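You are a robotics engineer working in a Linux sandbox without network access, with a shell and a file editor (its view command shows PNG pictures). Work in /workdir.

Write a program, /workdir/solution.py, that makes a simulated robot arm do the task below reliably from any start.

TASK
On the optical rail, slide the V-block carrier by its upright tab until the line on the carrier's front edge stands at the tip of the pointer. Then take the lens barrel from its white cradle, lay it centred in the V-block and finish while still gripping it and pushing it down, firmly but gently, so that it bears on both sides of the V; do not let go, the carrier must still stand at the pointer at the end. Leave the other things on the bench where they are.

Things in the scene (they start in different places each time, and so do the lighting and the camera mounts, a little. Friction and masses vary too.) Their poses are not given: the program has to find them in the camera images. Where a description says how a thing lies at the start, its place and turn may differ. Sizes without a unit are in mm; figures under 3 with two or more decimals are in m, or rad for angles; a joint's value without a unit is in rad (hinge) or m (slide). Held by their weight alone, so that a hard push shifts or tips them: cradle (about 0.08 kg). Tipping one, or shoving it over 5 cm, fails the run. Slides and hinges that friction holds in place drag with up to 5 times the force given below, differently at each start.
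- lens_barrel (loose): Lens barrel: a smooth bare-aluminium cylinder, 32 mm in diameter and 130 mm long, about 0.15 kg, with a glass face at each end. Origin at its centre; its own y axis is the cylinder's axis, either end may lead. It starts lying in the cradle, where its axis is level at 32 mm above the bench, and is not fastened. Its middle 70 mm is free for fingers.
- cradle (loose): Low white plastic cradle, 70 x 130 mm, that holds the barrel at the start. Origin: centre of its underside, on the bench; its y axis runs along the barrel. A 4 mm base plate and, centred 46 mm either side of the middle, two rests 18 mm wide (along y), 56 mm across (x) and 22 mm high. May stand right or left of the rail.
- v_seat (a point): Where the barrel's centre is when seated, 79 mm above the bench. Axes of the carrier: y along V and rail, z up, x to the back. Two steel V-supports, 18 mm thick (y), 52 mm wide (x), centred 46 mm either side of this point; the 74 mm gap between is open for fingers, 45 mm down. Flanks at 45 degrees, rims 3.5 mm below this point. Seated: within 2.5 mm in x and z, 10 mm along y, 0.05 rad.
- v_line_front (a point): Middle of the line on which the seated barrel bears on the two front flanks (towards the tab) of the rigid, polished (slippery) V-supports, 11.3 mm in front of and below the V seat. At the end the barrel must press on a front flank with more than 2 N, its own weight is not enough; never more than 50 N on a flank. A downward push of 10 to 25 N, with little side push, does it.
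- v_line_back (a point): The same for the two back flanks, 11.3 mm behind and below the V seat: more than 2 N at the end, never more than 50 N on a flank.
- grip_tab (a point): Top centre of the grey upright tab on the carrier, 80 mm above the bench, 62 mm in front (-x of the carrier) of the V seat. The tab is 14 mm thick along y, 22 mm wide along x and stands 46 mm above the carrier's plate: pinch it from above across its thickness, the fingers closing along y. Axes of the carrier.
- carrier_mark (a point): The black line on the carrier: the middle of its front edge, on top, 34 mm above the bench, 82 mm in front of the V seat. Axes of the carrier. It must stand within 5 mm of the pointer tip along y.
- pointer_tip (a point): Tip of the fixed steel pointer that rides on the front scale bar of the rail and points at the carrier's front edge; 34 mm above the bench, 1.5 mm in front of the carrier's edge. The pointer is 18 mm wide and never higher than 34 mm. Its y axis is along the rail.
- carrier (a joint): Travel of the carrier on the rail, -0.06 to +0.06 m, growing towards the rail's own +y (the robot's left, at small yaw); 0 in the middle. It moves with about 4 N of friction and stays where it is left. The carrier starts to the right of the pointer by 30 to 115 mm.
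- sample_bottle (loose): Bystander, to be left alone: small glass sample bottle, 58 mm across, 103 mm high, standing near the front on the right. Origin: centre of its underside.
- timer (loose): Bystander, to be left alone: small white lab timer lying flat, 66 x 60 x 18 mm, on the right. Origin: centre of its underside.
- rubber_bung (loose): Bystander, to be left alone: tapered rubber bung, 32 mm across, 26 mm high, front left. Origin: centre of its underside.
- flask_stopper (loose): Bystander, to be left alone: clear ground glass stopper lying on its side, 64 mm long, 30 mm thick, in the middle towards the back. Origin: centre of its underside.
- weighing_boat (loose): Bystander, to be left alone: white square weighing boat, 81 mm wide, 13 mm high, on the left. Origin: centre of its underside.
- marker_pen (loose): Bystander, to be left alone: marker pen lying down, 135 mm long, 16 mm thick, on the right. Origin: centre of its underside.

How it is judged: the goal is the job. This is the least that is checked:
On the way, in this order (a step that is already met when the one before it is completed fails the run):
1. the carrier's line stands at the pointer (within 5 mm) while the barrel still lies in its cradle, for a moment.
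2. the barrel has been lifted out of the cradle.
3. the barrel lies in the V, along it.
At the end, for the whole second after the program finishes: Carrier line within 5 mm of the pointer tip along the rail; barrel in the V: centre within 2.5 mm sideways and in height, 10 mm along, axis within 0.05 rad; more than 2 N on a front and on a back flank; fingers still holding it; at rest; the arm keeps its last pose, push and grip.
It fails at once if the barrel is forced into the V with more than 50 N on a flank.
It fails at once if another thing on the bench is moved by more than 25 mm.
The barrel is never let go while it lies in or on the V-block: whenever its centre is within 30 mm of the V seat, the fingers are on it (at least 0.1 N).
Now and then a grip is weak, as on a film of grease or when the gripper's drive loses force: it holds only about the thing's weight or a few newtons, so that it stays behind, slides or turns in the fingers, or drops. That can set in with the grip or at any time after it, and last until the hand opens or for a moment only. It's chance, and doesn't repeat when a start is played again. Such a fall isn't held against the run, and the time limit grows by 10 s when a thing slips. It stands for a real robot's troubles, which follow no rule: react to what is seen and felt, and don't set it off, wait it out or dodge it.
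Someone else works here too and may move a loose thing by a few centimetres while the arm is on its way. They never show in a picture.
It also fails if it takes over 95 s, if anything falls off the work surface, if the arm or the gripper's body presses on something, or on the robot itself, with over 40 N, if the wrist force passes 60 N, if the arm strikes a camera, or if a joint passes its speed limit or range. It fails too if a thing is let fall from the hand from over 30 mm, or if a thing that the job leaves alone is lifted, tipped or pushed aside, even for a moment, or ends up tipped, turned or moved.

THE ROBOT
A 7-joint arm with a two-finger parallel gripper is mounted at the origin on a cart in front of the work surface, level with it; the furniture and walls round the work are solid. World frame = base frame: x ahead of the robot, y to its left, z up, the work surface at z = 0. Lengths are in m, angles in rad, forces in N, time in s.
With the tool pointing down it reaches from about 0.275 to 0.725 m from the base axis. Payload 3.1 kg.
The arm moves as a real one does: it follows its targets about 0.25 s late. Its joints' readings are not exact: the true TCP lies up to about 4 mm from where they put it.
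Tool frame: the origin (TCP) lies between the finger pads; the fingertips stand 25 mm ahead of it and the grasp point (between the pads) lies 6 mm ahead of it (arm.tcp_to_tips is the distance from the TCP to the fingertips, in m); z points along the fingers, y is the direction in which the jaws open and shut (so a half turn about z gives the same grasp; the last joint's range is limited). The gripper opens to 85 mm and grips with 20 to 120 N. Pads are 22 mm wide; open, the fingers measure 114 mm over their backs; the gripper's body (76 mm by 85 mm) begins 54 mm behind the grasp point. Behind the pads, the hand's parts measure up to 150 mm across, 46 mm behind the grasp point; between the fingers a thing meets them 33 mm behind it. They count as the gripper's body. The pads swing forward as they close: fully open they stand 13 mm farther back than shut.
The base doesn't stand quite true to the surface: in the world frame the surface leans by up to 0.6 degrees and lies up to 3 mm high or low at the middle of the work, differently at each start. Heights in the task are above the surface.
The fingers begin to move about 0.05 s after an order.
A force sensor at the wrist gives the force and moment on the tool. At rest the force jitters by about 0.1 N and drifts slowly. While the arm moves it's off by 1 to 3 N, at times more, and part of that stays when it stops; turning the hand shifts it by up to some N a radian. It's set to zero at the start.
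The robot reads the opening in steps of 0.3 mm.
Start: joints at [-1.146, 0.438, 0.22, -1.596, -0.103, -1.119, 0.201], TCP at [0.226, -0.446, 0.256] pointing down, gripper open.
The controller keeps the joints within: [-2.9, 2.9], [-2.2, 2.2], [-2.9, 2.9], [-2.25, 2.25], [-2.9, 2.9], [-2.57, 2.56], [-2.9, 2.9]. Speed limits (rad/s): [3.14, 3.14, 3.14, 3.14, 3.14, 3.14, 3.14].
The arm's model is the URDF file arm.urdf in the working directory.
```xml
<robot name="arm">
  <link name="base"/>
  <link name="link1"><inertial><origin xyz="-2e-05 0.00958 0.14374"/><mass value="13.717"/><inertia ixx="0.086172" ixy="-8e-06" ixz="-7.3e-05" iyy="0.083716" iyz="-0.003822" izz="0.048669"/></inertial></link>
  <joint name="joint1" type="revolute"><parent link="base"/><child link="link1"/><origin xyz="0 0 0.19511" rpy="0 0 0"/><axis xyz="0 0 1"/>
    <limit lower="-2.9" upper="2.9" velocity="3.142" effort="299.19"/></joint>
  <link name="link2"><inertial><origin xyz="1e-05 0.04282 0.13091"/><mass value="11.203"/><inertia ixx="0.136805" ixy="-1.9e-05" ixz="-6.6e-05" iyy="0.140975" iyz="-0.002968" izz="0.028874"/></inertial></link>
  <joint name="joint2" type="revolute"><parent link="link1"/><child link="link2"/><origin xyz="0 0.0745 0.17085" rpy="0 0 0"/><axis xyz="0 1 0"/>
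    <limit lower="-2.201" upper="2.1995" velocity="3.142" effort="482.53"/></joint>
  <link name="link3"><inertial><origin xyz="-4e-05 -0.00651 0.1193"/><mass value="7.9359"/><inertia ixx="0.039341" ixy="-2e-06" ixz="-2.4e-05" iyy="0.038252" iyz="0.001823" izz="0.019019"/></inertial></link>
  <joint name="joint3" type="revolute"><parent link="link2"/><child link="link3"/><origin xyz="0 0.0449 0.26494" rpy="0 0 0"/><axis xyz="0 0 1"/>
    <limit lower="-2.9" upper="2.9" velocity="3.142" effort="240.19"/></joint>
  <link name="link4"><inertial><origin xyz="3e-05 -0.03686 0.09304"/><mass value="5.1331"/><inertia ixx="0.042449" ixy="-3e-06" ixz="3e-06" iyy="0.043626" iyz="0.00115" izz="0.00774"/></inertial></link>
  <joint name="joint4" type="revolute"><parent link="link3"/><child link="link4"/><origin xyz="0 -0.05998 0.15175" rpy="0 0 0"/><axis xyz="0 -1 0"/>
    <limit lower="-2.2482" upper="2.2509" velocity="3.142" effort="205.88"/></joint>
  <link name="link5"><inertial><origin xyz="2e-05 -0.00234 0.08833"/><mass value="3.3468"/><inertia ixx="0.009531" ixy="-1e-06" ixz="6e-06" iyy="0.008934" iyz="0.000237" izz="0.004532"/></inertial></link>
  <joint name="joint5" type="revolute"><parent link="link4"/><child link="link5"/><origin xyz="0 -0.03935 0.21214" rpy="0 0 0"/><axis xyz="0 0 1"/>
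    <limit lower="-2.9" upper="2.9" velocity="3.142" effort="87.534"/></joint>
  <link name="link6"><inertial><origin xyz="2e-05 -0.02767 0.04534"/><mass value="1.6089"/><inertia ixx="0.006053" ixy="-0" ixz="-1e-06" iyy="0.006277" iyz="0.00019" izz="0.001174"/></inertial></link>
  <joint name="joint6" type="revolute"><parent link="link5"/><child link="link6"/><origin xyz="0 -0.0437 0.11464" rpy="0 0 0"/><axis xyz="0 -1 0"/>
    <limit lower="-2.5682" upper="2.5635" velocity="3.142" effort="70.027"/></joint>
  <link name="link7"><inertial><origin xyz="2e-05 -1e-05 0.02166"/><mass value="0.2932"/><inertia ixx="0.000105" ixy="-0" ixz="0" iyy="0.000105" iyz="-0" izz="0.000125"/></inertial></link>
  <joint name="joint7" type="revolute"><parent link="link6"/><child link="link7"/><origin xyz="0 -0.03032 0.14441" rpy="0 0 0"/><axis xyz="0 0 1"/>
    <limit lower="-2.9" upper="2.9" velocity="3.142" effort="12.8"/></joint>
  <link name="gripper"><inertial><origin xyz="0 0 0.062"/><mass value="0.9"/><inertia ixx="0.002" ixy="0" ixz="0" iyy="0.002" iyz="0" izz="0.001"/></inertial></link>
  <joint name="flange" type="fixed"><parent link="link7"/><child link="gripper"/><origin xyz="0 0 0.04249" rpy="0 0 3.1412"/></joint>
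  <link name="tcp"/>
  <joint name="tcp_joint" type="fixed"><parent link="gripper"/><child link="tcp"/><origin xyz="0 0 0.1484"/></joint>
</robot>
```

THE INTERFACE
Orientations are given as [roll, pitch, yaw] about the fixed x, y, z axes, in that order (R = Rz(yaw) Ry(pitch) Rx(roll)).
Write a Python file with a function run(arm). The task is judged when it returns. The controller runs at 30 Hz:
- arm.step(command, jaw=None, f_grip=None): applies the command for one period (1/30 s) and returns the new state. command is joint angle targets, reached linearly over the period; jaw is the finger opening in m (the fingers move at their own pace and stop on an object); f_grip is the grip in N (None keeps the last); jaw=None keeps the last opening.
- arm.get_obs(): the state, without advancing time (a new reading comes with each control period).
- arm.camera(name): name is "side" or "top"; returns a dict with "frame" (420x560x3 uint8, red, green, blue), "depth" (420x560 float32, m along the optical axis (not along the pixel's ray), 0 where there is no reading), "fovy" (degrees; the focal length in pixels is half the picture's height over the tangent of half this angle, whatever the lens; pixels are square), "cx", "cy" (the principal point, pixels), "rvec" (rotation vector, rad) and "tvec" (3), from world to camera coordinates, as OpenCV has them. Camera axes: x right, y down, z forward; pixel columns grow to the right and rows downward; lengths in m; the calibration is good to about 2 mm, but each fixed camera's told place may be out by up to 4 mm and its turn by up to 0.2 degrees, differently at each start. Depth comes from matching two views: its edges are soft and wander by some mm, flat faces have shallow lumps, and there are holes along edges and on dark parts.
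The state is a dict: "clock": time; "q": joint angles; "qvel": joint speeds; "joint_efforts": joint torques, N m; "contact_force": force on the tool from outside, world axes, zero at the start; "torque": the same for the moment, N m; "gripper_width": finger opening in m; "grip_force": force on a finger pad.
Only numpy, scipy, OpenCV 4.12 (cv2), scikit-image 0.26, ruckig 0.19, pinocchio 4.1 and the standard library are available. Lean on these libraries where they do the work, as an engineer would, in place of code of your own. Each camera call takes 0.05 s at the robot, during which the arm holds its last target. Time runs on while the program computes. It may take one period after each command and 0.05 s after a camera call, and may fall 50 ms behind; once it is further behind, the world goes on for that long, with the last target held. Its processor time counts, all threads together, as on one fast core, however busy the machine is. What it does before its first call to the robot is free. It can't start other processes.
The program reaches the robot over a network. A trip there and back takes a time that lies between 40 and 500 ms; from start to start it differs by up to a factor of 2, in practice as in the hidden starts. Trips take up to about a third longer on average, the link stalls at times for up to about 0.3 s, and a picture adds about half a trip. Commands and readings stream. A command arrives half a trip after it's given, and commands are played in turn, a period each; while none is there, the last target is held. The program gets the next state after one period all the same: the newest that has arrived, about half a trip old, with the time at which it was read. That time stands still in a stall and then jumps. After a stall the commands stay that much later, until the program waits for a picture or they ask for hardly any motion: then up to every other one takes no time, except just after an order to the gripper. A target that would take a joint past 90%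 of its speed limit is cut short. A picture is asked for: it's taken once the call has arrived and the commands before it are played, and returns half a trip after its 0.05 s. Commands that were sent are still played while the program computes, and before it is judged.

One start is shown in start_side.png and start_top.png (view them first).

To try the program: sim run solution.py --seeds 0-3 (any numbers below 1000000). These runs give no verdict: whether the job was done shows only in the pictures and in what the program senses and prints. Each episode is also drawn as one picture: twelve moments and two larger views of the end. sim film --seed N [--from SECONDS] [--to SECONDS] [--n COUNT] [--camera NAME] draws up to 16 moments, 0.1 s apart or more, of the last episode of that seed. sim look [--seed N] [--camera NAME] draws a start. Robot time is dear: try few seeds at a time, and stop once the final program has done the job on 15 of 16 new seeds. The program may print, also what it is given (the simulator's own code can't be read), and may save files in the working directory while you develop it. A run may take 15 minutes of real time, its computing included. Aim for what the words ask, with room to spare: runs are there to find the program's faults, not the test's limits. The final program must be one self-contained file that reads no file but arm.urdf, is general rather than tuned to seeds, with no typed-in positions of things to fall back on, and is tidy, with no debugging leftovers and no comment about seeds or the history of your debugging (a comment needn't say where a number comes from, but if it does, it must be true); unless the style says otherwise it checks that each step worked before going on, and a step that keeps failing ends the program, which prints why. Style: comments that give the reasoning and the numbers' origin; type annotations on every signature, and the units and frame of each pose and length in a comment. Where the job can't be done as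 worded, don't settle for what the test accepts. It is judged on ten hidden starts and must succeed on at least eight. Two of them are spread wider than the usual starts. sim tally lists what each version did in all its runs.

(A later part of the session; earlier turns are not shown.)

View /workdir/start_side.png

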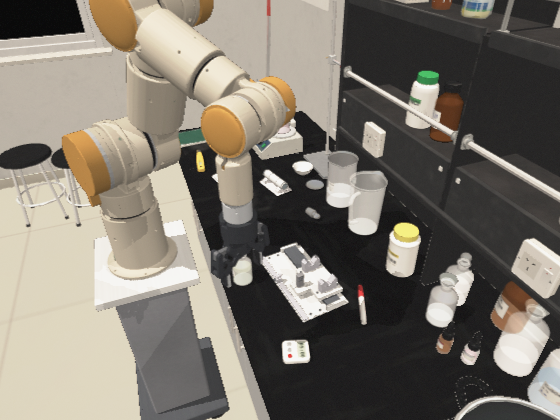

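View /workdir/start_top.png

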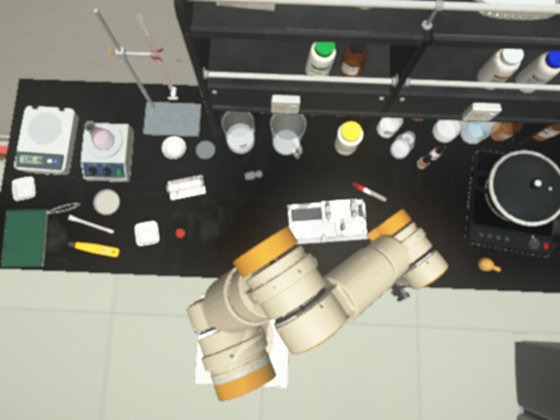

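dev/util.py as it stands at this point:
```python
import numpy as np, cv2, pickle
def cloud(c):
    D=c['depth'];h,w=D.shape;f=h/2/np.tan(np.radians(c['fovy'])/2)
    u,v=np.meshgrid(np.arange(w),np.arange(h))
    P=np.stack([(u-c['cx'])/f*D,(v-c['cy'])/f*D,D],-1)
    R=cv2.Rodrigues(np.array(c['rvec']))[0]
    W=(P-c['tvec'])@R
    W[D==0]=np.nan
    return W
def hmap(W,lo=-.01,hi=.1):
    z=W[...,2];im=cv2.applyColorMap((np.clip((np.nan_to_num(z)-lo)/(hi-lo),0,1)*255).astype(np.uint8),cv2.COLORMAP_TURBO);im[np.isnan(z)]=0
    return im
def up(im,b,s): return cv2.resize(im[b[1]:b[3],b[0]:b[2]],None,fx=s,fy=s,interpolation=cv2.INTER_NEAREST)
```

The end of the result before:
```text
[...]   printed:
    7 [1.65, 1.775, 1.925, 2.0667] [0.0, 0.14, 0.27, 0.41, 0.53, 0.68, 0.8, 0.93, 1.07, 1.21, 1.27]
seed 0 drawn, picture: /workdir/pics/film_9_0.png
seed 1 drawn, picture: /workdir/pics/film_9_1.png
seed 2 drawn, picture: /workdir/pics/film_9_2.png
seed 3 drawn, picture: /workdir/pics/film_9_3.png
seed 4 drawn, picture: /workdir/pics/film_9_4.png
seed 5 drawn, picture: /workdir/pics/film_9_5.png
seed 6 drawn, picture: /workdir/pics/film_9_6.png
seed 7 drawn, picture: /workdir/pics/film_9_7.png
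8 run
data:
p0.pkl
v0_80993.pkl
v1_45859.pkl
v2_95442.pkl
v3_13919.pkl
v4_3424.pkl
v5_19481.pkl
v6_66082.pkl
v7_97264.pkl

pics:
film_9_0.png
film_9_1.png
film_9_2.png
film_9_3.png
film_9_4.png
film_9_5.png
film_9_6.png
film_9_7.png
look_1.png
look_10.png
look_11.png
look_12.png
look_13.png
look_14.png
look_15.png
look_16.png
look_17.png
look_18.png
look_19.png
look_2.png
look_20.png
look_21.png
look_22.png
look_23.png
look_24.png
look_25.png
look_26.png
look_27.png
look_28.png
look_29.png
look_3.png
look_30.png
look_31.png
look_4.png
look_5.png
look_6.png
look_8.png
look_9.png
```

```bash
cd /workdir/data; mv v2_* s0.pkl; mv v3_* s1.pkl; mv v0_* s2.pkl; mv v1_* s3.pkl; mv v4_* s4.pkl; mv v6_* s5.pkl; mv v5_* s6.pkl; mv v7_* s7.pkl; cd ../dev; cat >> util.py <<'E'
def load(s): return pickle.load(open(f'/workdir/data/s{s}.pkl','rb'))
def proj(c,P):
    f=210/np.tan(np.radians(c['fovy'])/2);R=cv2.Rodrigues(np.array(c['rvec']))[0]
    X=np.asarray(P)@R.T+c['tvec'];return X[...,:2]/X[...,2:]*f+[c['cx'],c['cy']]
def railrect(c,z=0.008):
    g=c['frame'].mean(2);m=(g>130).astype(np.uint8);m=cv2.morphologyEx(m,cv2.MORPH_CLOSE,np.ones((3,3)))
    cs,_=cv2.findContours(m,cv2.RETR_EXTERNAL,cv2.CHAIN_APPROX_NONE)
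    f=210/np.tan(np.radians(c['fovy'])/2);R=cv2.Rodrigues(np.array(c['rvec']))[0];C=-R.T@c['tvec']
    best=None
    for k in cs:
        p=k[:,0].astype(float);r=np.c_[(p-[c['cx'],c['cy']])/f,np.ones(len(p))]@R
        W=C+r*((z-C[2])/r[:,2:]);(x,y),(a,b),t=cv2.minAreaRect((W[:,:2]*1000).astype(np.float32))
        if a>b:a,b,t=b,a,t+90
        e=abs(a-150)+abs(b-290)
        if best is None or e<best[0]:best=(e,x/1000,y/1000,np.radians((t+90)%180-90),a,b)
    return best[1:]
E
python -c "
from util import *
for n in ('top','side'):
  T=[]
  for s in range(8):
    d=load(s);r=railrect(d['top'][0]);print(np.round(r,3))
    c=d[n][0];u,v=proj(c,[r[0],r[1],.03]).astype(int)
    w,h=(50,35) if n=='top' else (50,45)
    b=(u-w,v-h,u+w,v+h)
    T.append(cv2.resize(c['frame'][b[1]:b[3],b[0]:b[2],::-1],None,fx=6,fy=6,interpolation=cv2.INTER_CUBIC))
    a=d[n];print(n,np.std(a[0]['frame'].astype(float)-a[1]['frame']),np.median(np.abs(a[0]['depth']-a[1]['depth'])))
  W=cloud(a[0]);W2=cloud(a[1]);T.append(up(hmap(W),b,6))
  cv2.imwrite(f'/tmp/{n}.png',np.vstack([np.hstack(T[i:i+3]) for i in range(0,9,3)]))
"
```

View /tmp/side.png

View /tmp/top.png

View /workdir/pics/film_9_0.png

```text
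[ 4.81000e-01 -2.77000e-01 -1.97000e-01  1.57024e+02  2.89707e+02]
top 2.0498413304336554 0.0052119195
[4.34000e-01 2.15000e-01 1.81000e-01 1.54879e+02 2.88229e+02]
top 1.9047958715188071 0.0054302216
[ 5.71000e-01 -2.13000e-01 -1.65000e-01  1.57747e+02  2.87717e+02]
top 2.1934232635568978 0.0055163503
[  0.83   -0.832   0.505 139.263 290.781]
top 2.166303090457041 0.0053690374
[ 4.94000e-01 -2.17000e-01 -1.71000e-01  1.56446e+02  2.87406e+02]
top 2.207744437030746 0.0051863194
[ 4.94000e-01  1.95000e-01 -8.90000e-02  1.56564e+02  2.89928e+02]
top 2.147268274943741 0.0055182576
[ 5.04000e-01 -2.14000e-01 -4.60000e-02  1.57441e+02  2.88437e+02]
top 1.8901244681719516 0.005253792
[ 5.33000e-01  2.43000e-01 -1.10000e-01  1.57192e+02  2.91928e+02]
top 1.9642991884244791 0.0053569674
[ 4.81000e-01 -2.77000e-01 -1.97000e-01  1.57024e+02  2.89707e+02]
side 6.420668704490916 0.0032327175
[4.34000e-01 2.15000e-01 1.81000e-01 1.54879e+02 2.88229e+02]
side 6.965118350831718 0.0034112036
[ 5.71000e-01 -2.13000e-01 -1.65000e-01  1.57747e+02  2.87717e+02]
side 6.629094253784629 0.003204763
[  0.83   -0.832   0.505 139.263 290.781]
side 6.4756304026792 0.0032687783
[ 4.94000e-01 -2.17000e-01 -1.71000e-01  1.56446e+02  2.87406e+02]
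side 5.7683110458008775 0.0032925606
[ 4.94000e-01  1.95000e-01 -8.90000e-02  1.56564e+02  2.89928e+02]
side 7.3142343055371954 0.0035903156
[ 5.04000e-01 -2.14000e-01 -4.60000e-02  1.57441e+02  2.88437e+02]
side 7.279042147520182 0.003681779
[ 5.33000e-01  2.43000e-01 -1.10000e-01  1.57192e+02  2.91928e+02]
side 6.109119800902112 0.0033198893
Traceback (most recent call last):
  File "<string>", line 13, in <module>
    cv2.imwrite(f'/tmp/{n}.png',np.vstack([np.hstack(T[i:i+3]) for i in range(0,9,3)]))
                                           ~~~~~~~~~^^^^^^^^^^
ValueError: all the input array dimensions except for the concatenation axis must match exactly, but along dimension 0, the array at index 0 has size 504 and the array at index 1 has size 540
```

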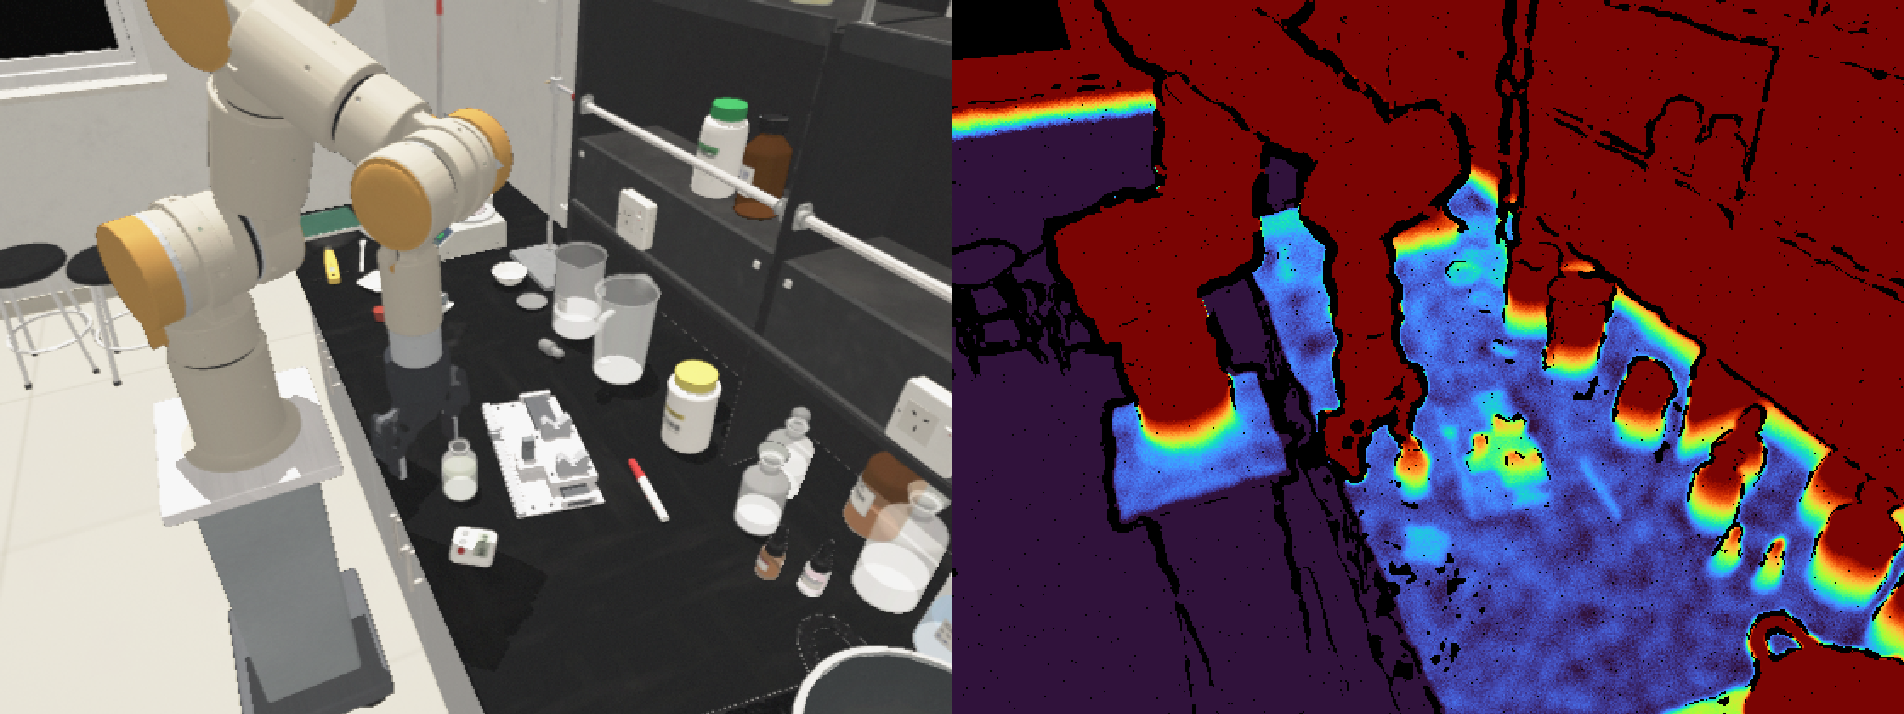

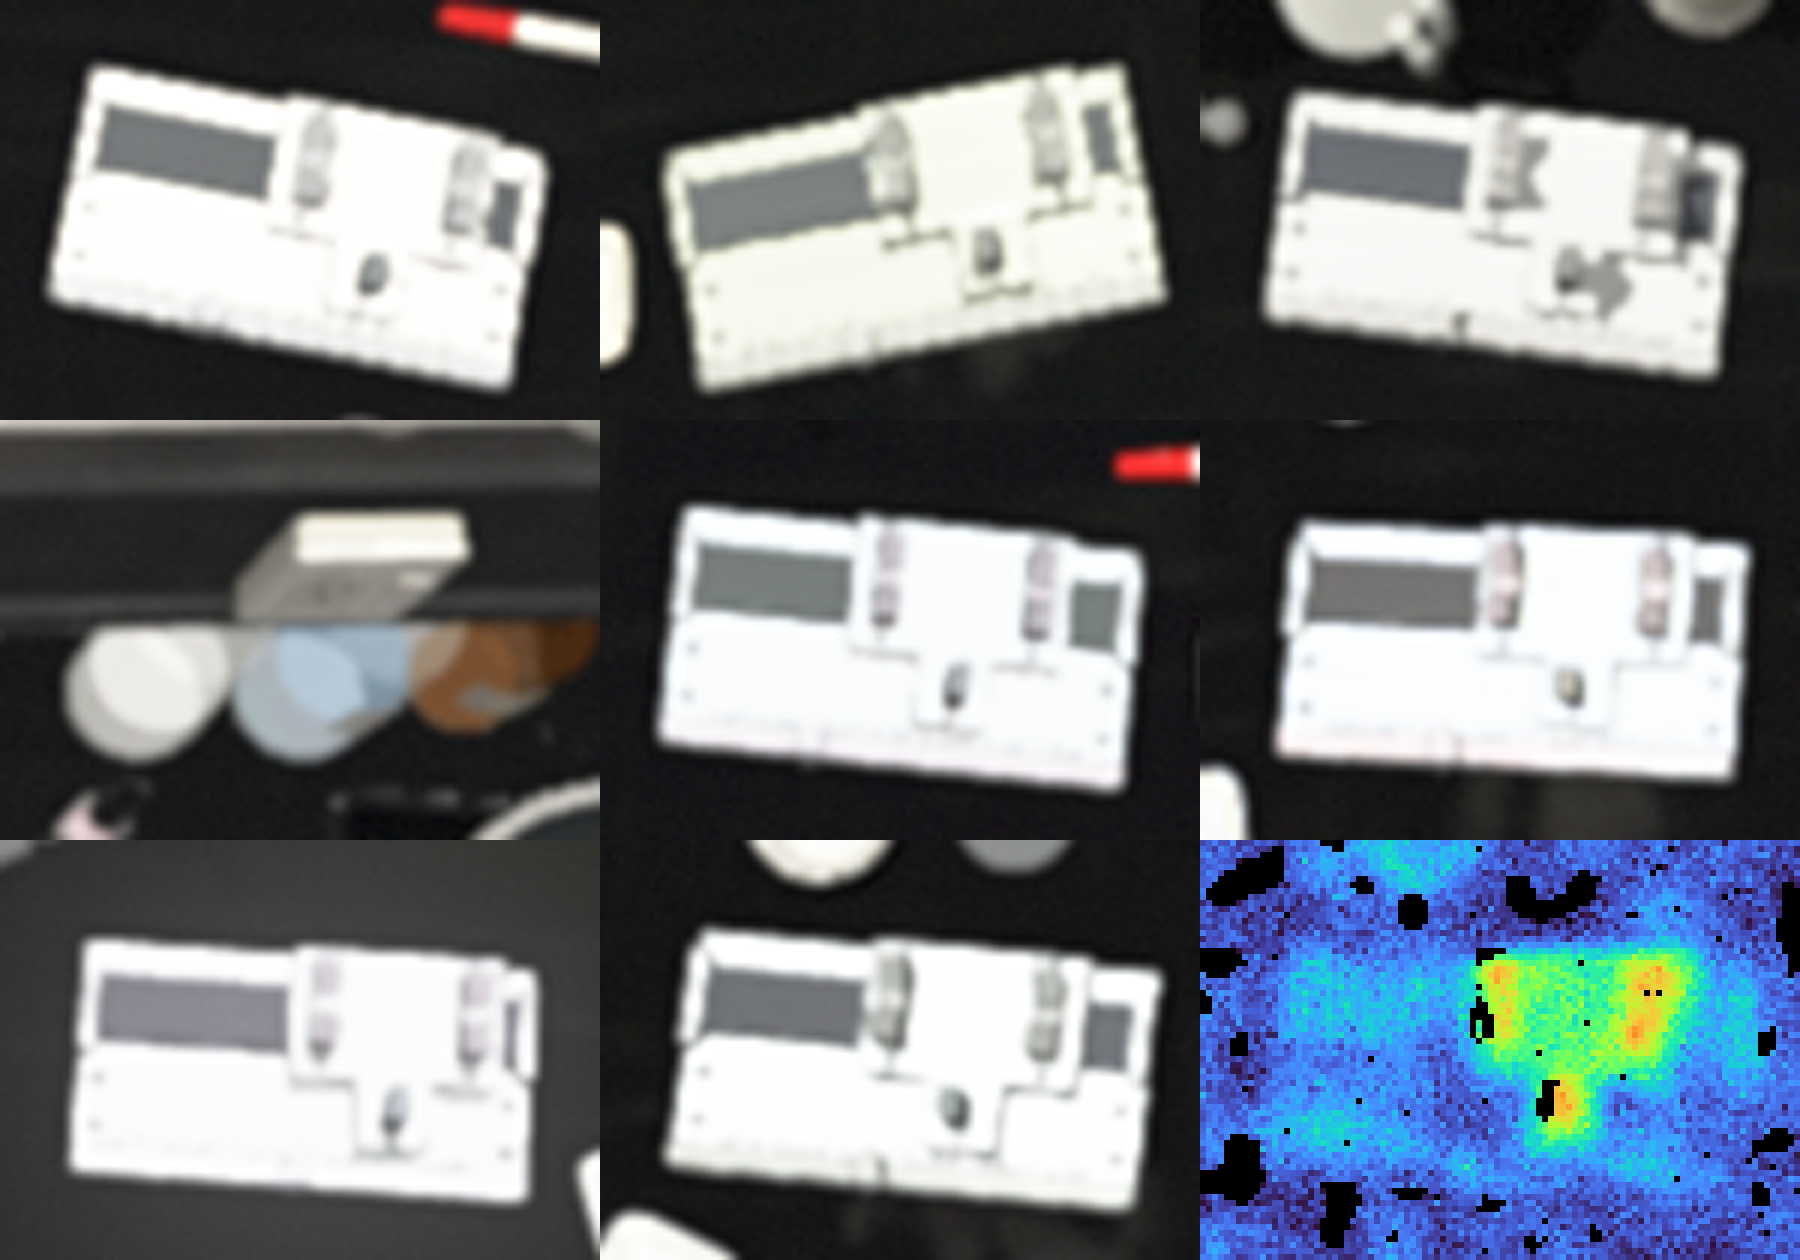

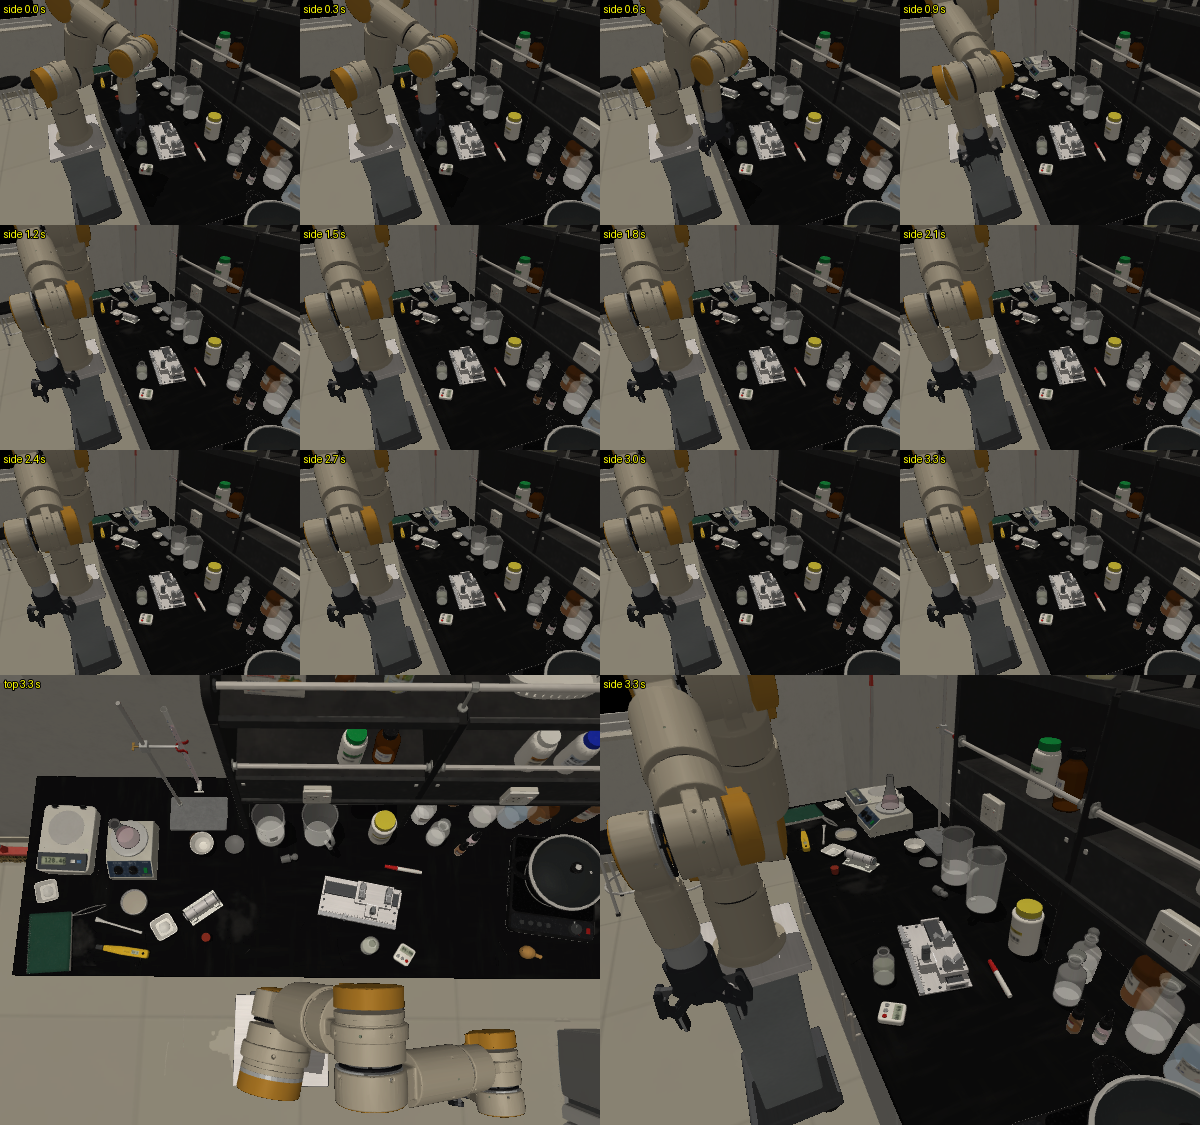

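```bash
cd /workdir/dev; sed -i 's/e=abs(a-150)+abs(b-290)/e=abs(a-156)+abs(b-289)+1000*(abs(y)>450 or x>700)/' util.py; python -c "
from util import *
T=[];H=[]
for s in range(8):
    d=load(s);r=railrect(d['top'][0]);print(np.round(r,3).tolist())
    c=d['side'][0];u,v=proj(c,[r[0],r[1],.02]).astype(int)
    w,h=48,42
    b=(u-w,v-h,u+w,v+h)
    T.append(up(c['frame'][...,::-1],b,7))
    H.append(up(hmap(cloud(c),-.005,.07),b,7))
T.append(up(d['side'][1]['frame'][...,::-1],b,7));H.append(up(hmap(cloud(d['side'][1]),-.005,.07),b,7))
for n,T in (('side',T),('top',H)): cv2.imwrite(f'/tmp/{n}.png',np.vstack([np.hstack(T[i:i+3]) for i in range(0,9,3)]))
"
```

View /tmp/side.png

View /tmp/top.png

```text
[0.481, -0.277, -0.197, 157.024, 289.707]
[0.434, 0.215, 0.181, 154.879, 288.229]
[0.571, -0.213, -0.165, 157.747, 287.717]
[0.543, 0.126, 0.035, 158.021, 285.2]
[0.494, -0.217, -0.171, 156.446, 287.406]
[0.494, 0.195, -0.089, 156.564, 289.928]
[0.504, -0.214, -0.046, 157.441, 288.437]
[0.533, 0.243, -0.11, 157.192, 291.928]
```

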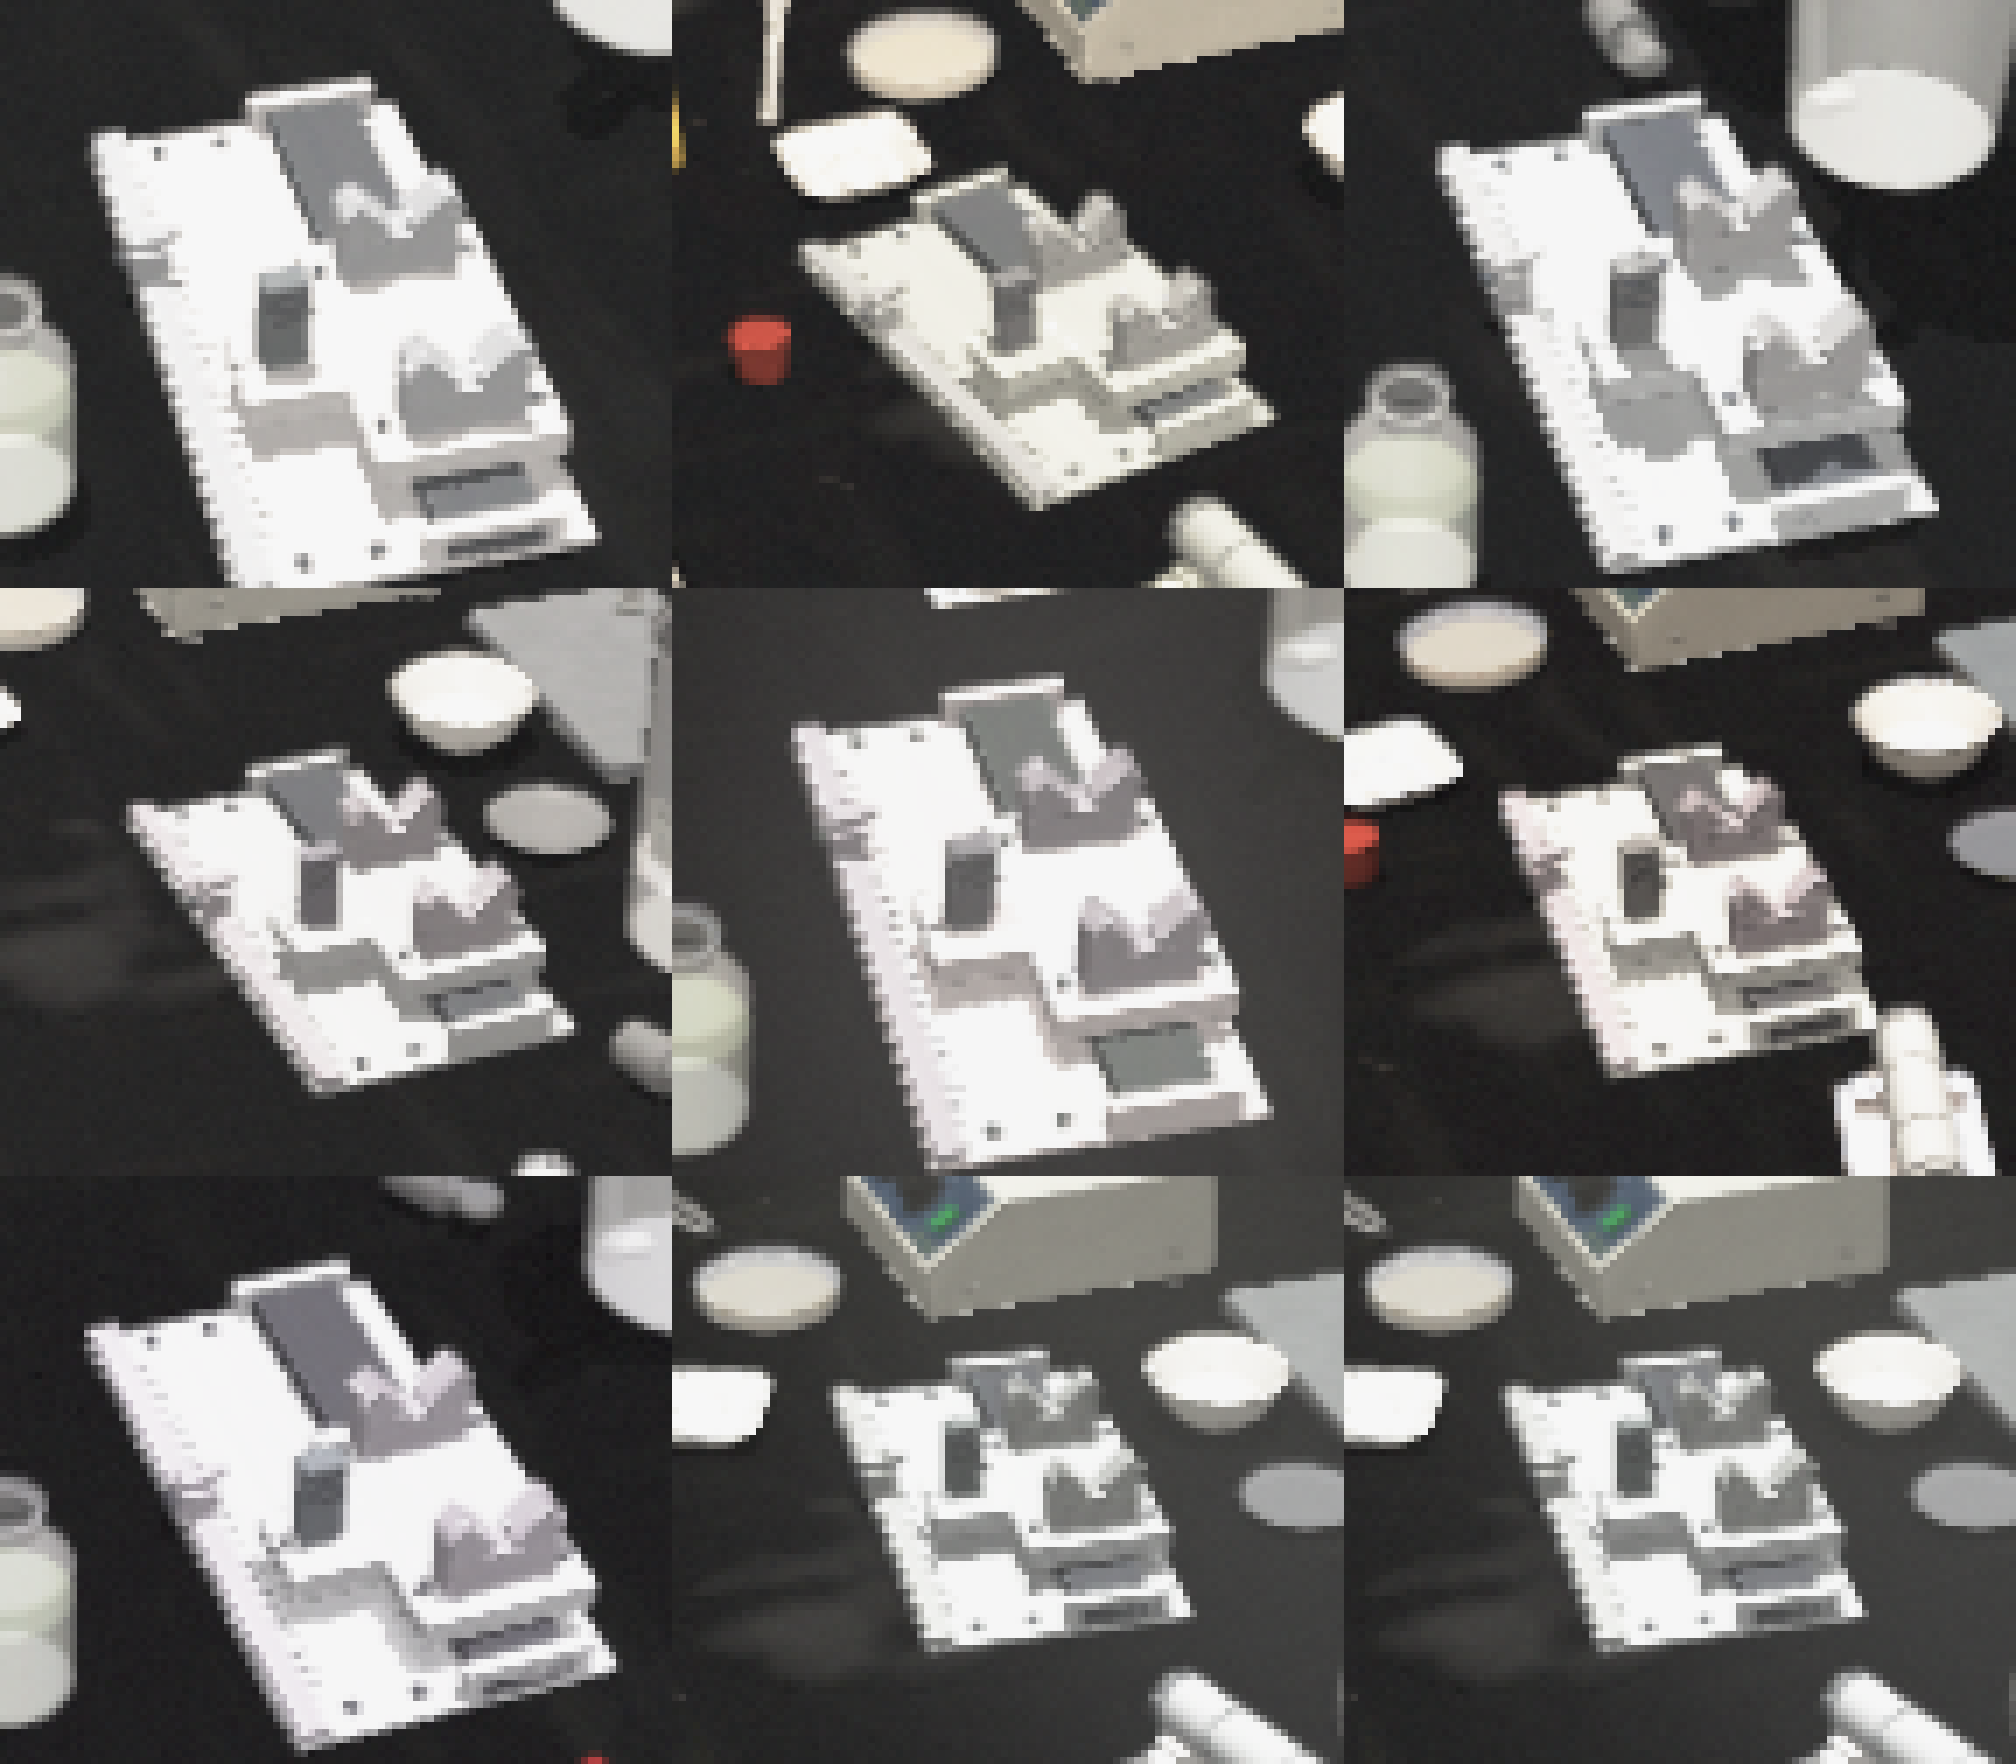

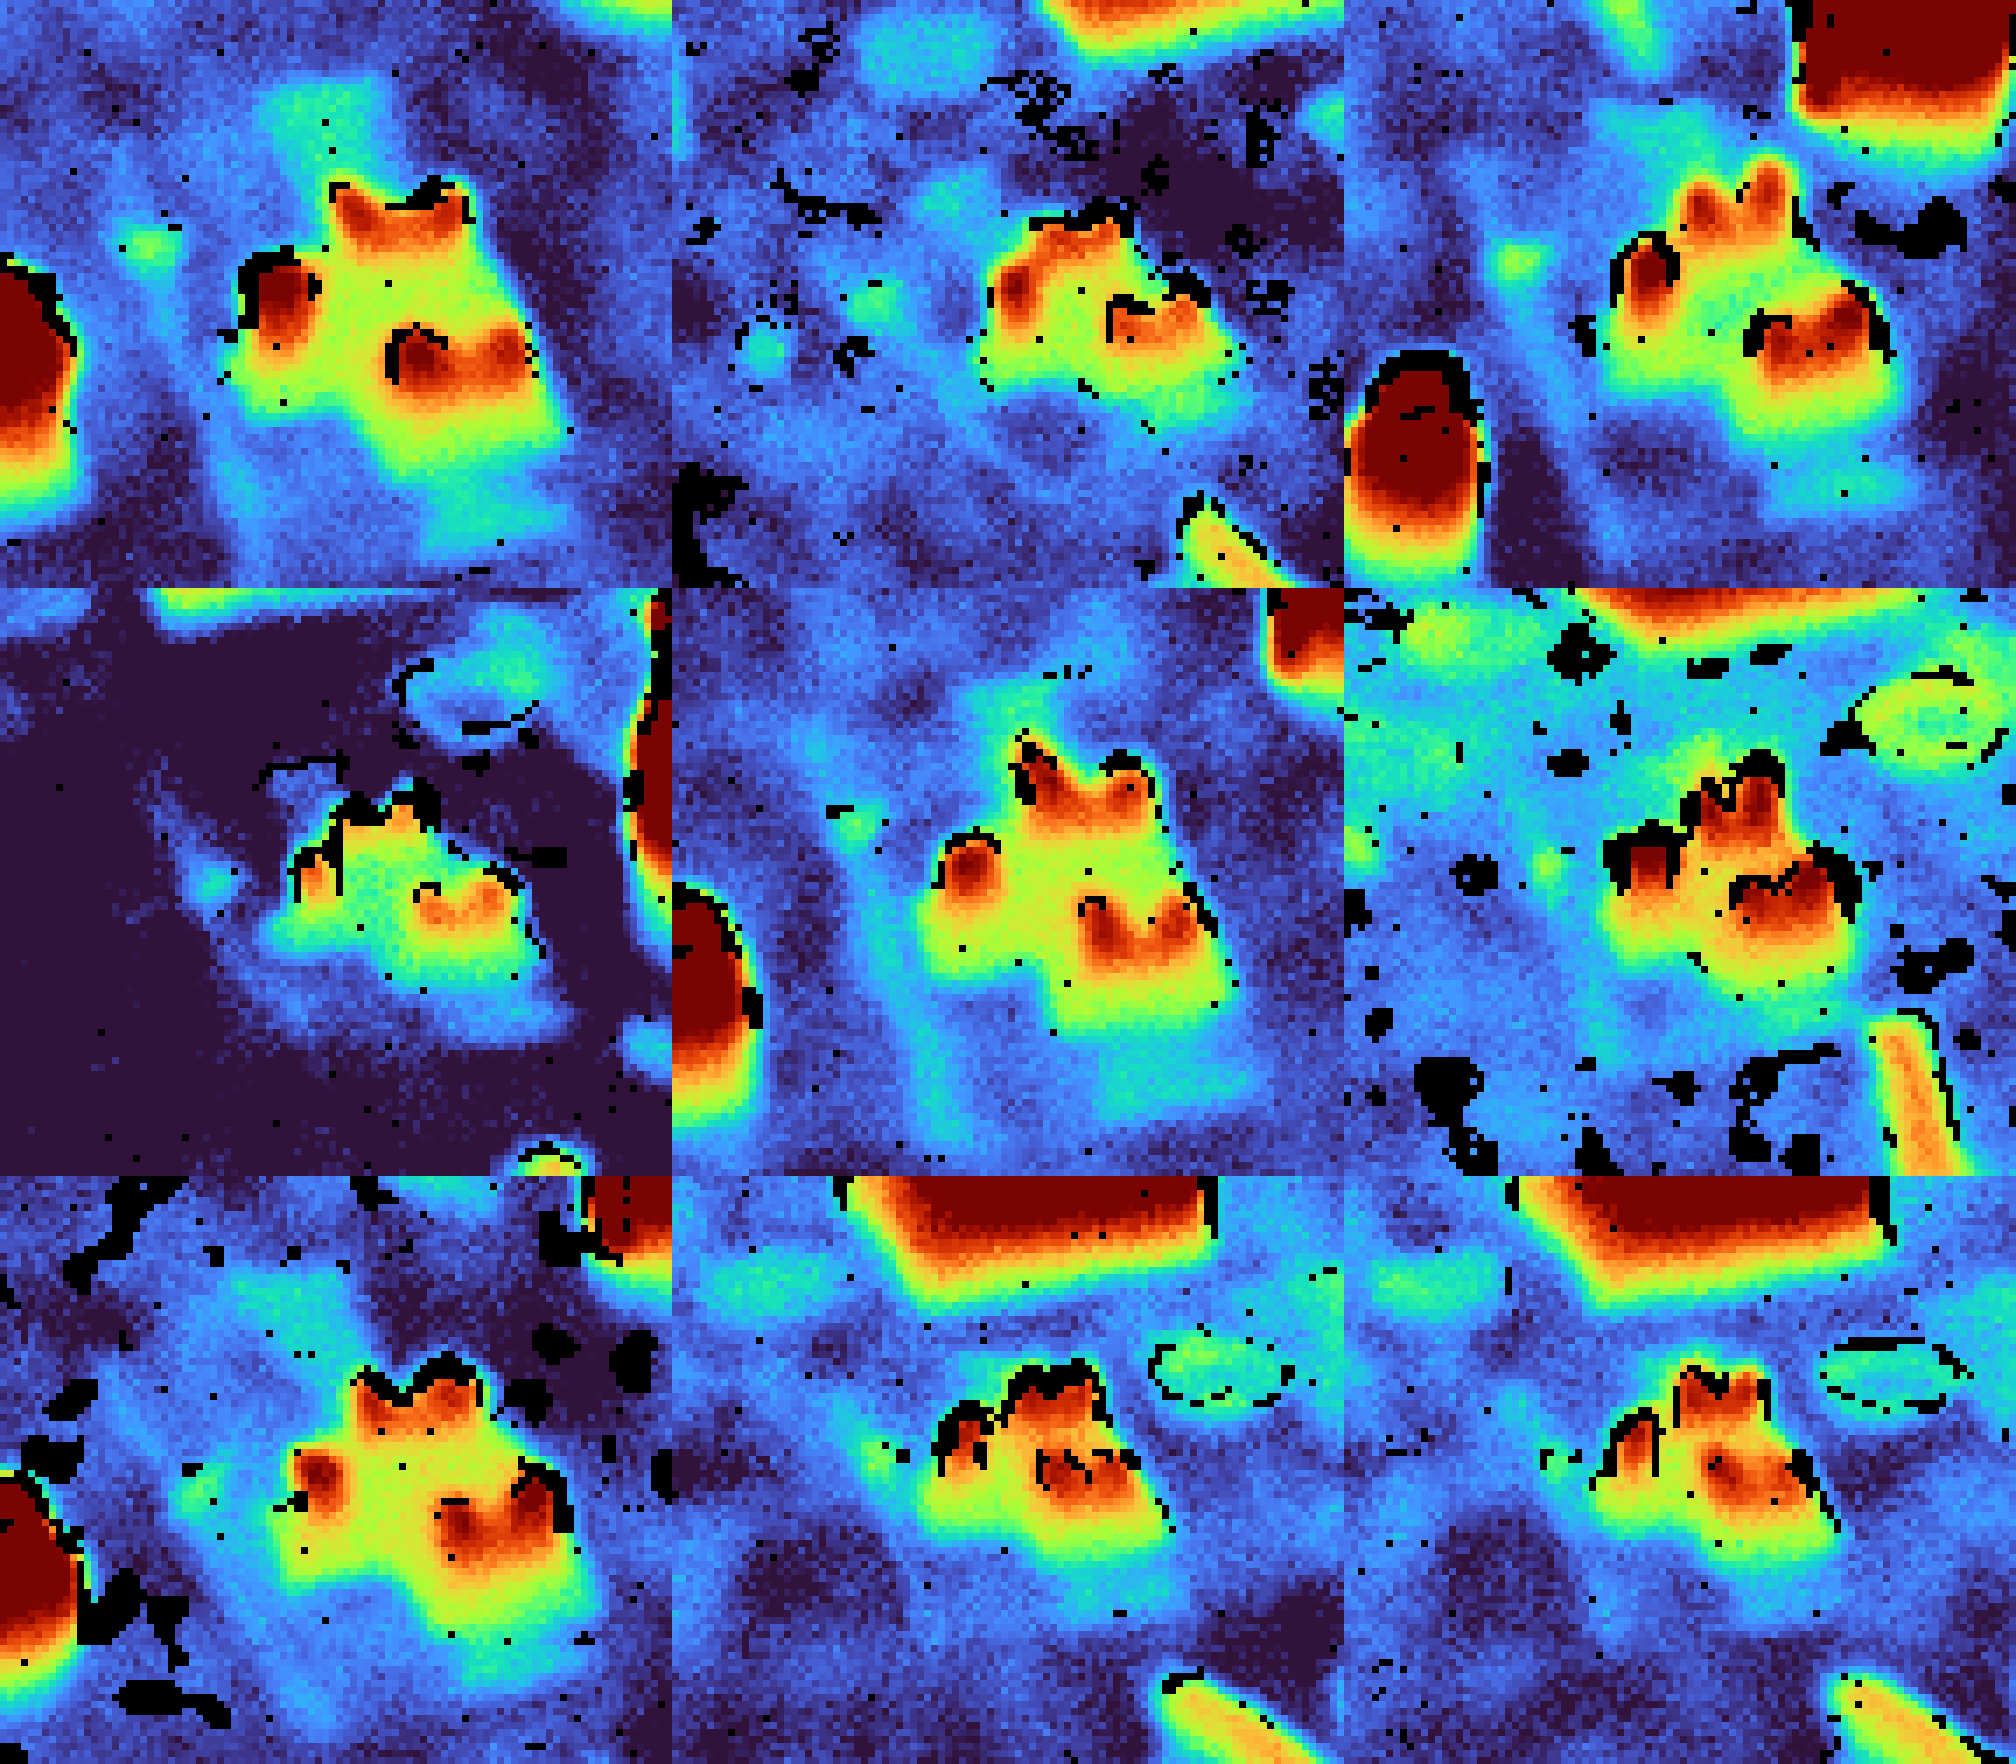

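```bash
cd /workdir; sim film --seed 0 --from 3 --to 3 --n 1 --camera side; sim film --seed 0 --from 3 --to 3 --n 1 --camera top;  python -c "
import cv2,glob,os
for f in sorted(glob.glob('pics/*'),key=os.path.getmtime)[-2:]: print(f,cv2.imread(f).shape)
im=cv2.imread('pics/film_9_0.png')
a=cv2.resize(im[905:1005,885:985],None,fx=9,fy=9,interpolation=cv2.INTER_CUBIC);b=cv2.resize(im[852:952,310:410],None,fx=9,fy=9,interpolation=cv2.INTER_CUBIC)
cv2.imwrite('/tmp/a.png',cv2.hconcat([a,b]))
"
```

View /tmp/a.png

```text
picture: /workdir/pics/part_0_0.png
picture: /workdir/pics/part_1_0.png
pics/part_0_0.png (450, 1200, 3)
pics/part_1_0.png (450, 1200, 3)
```

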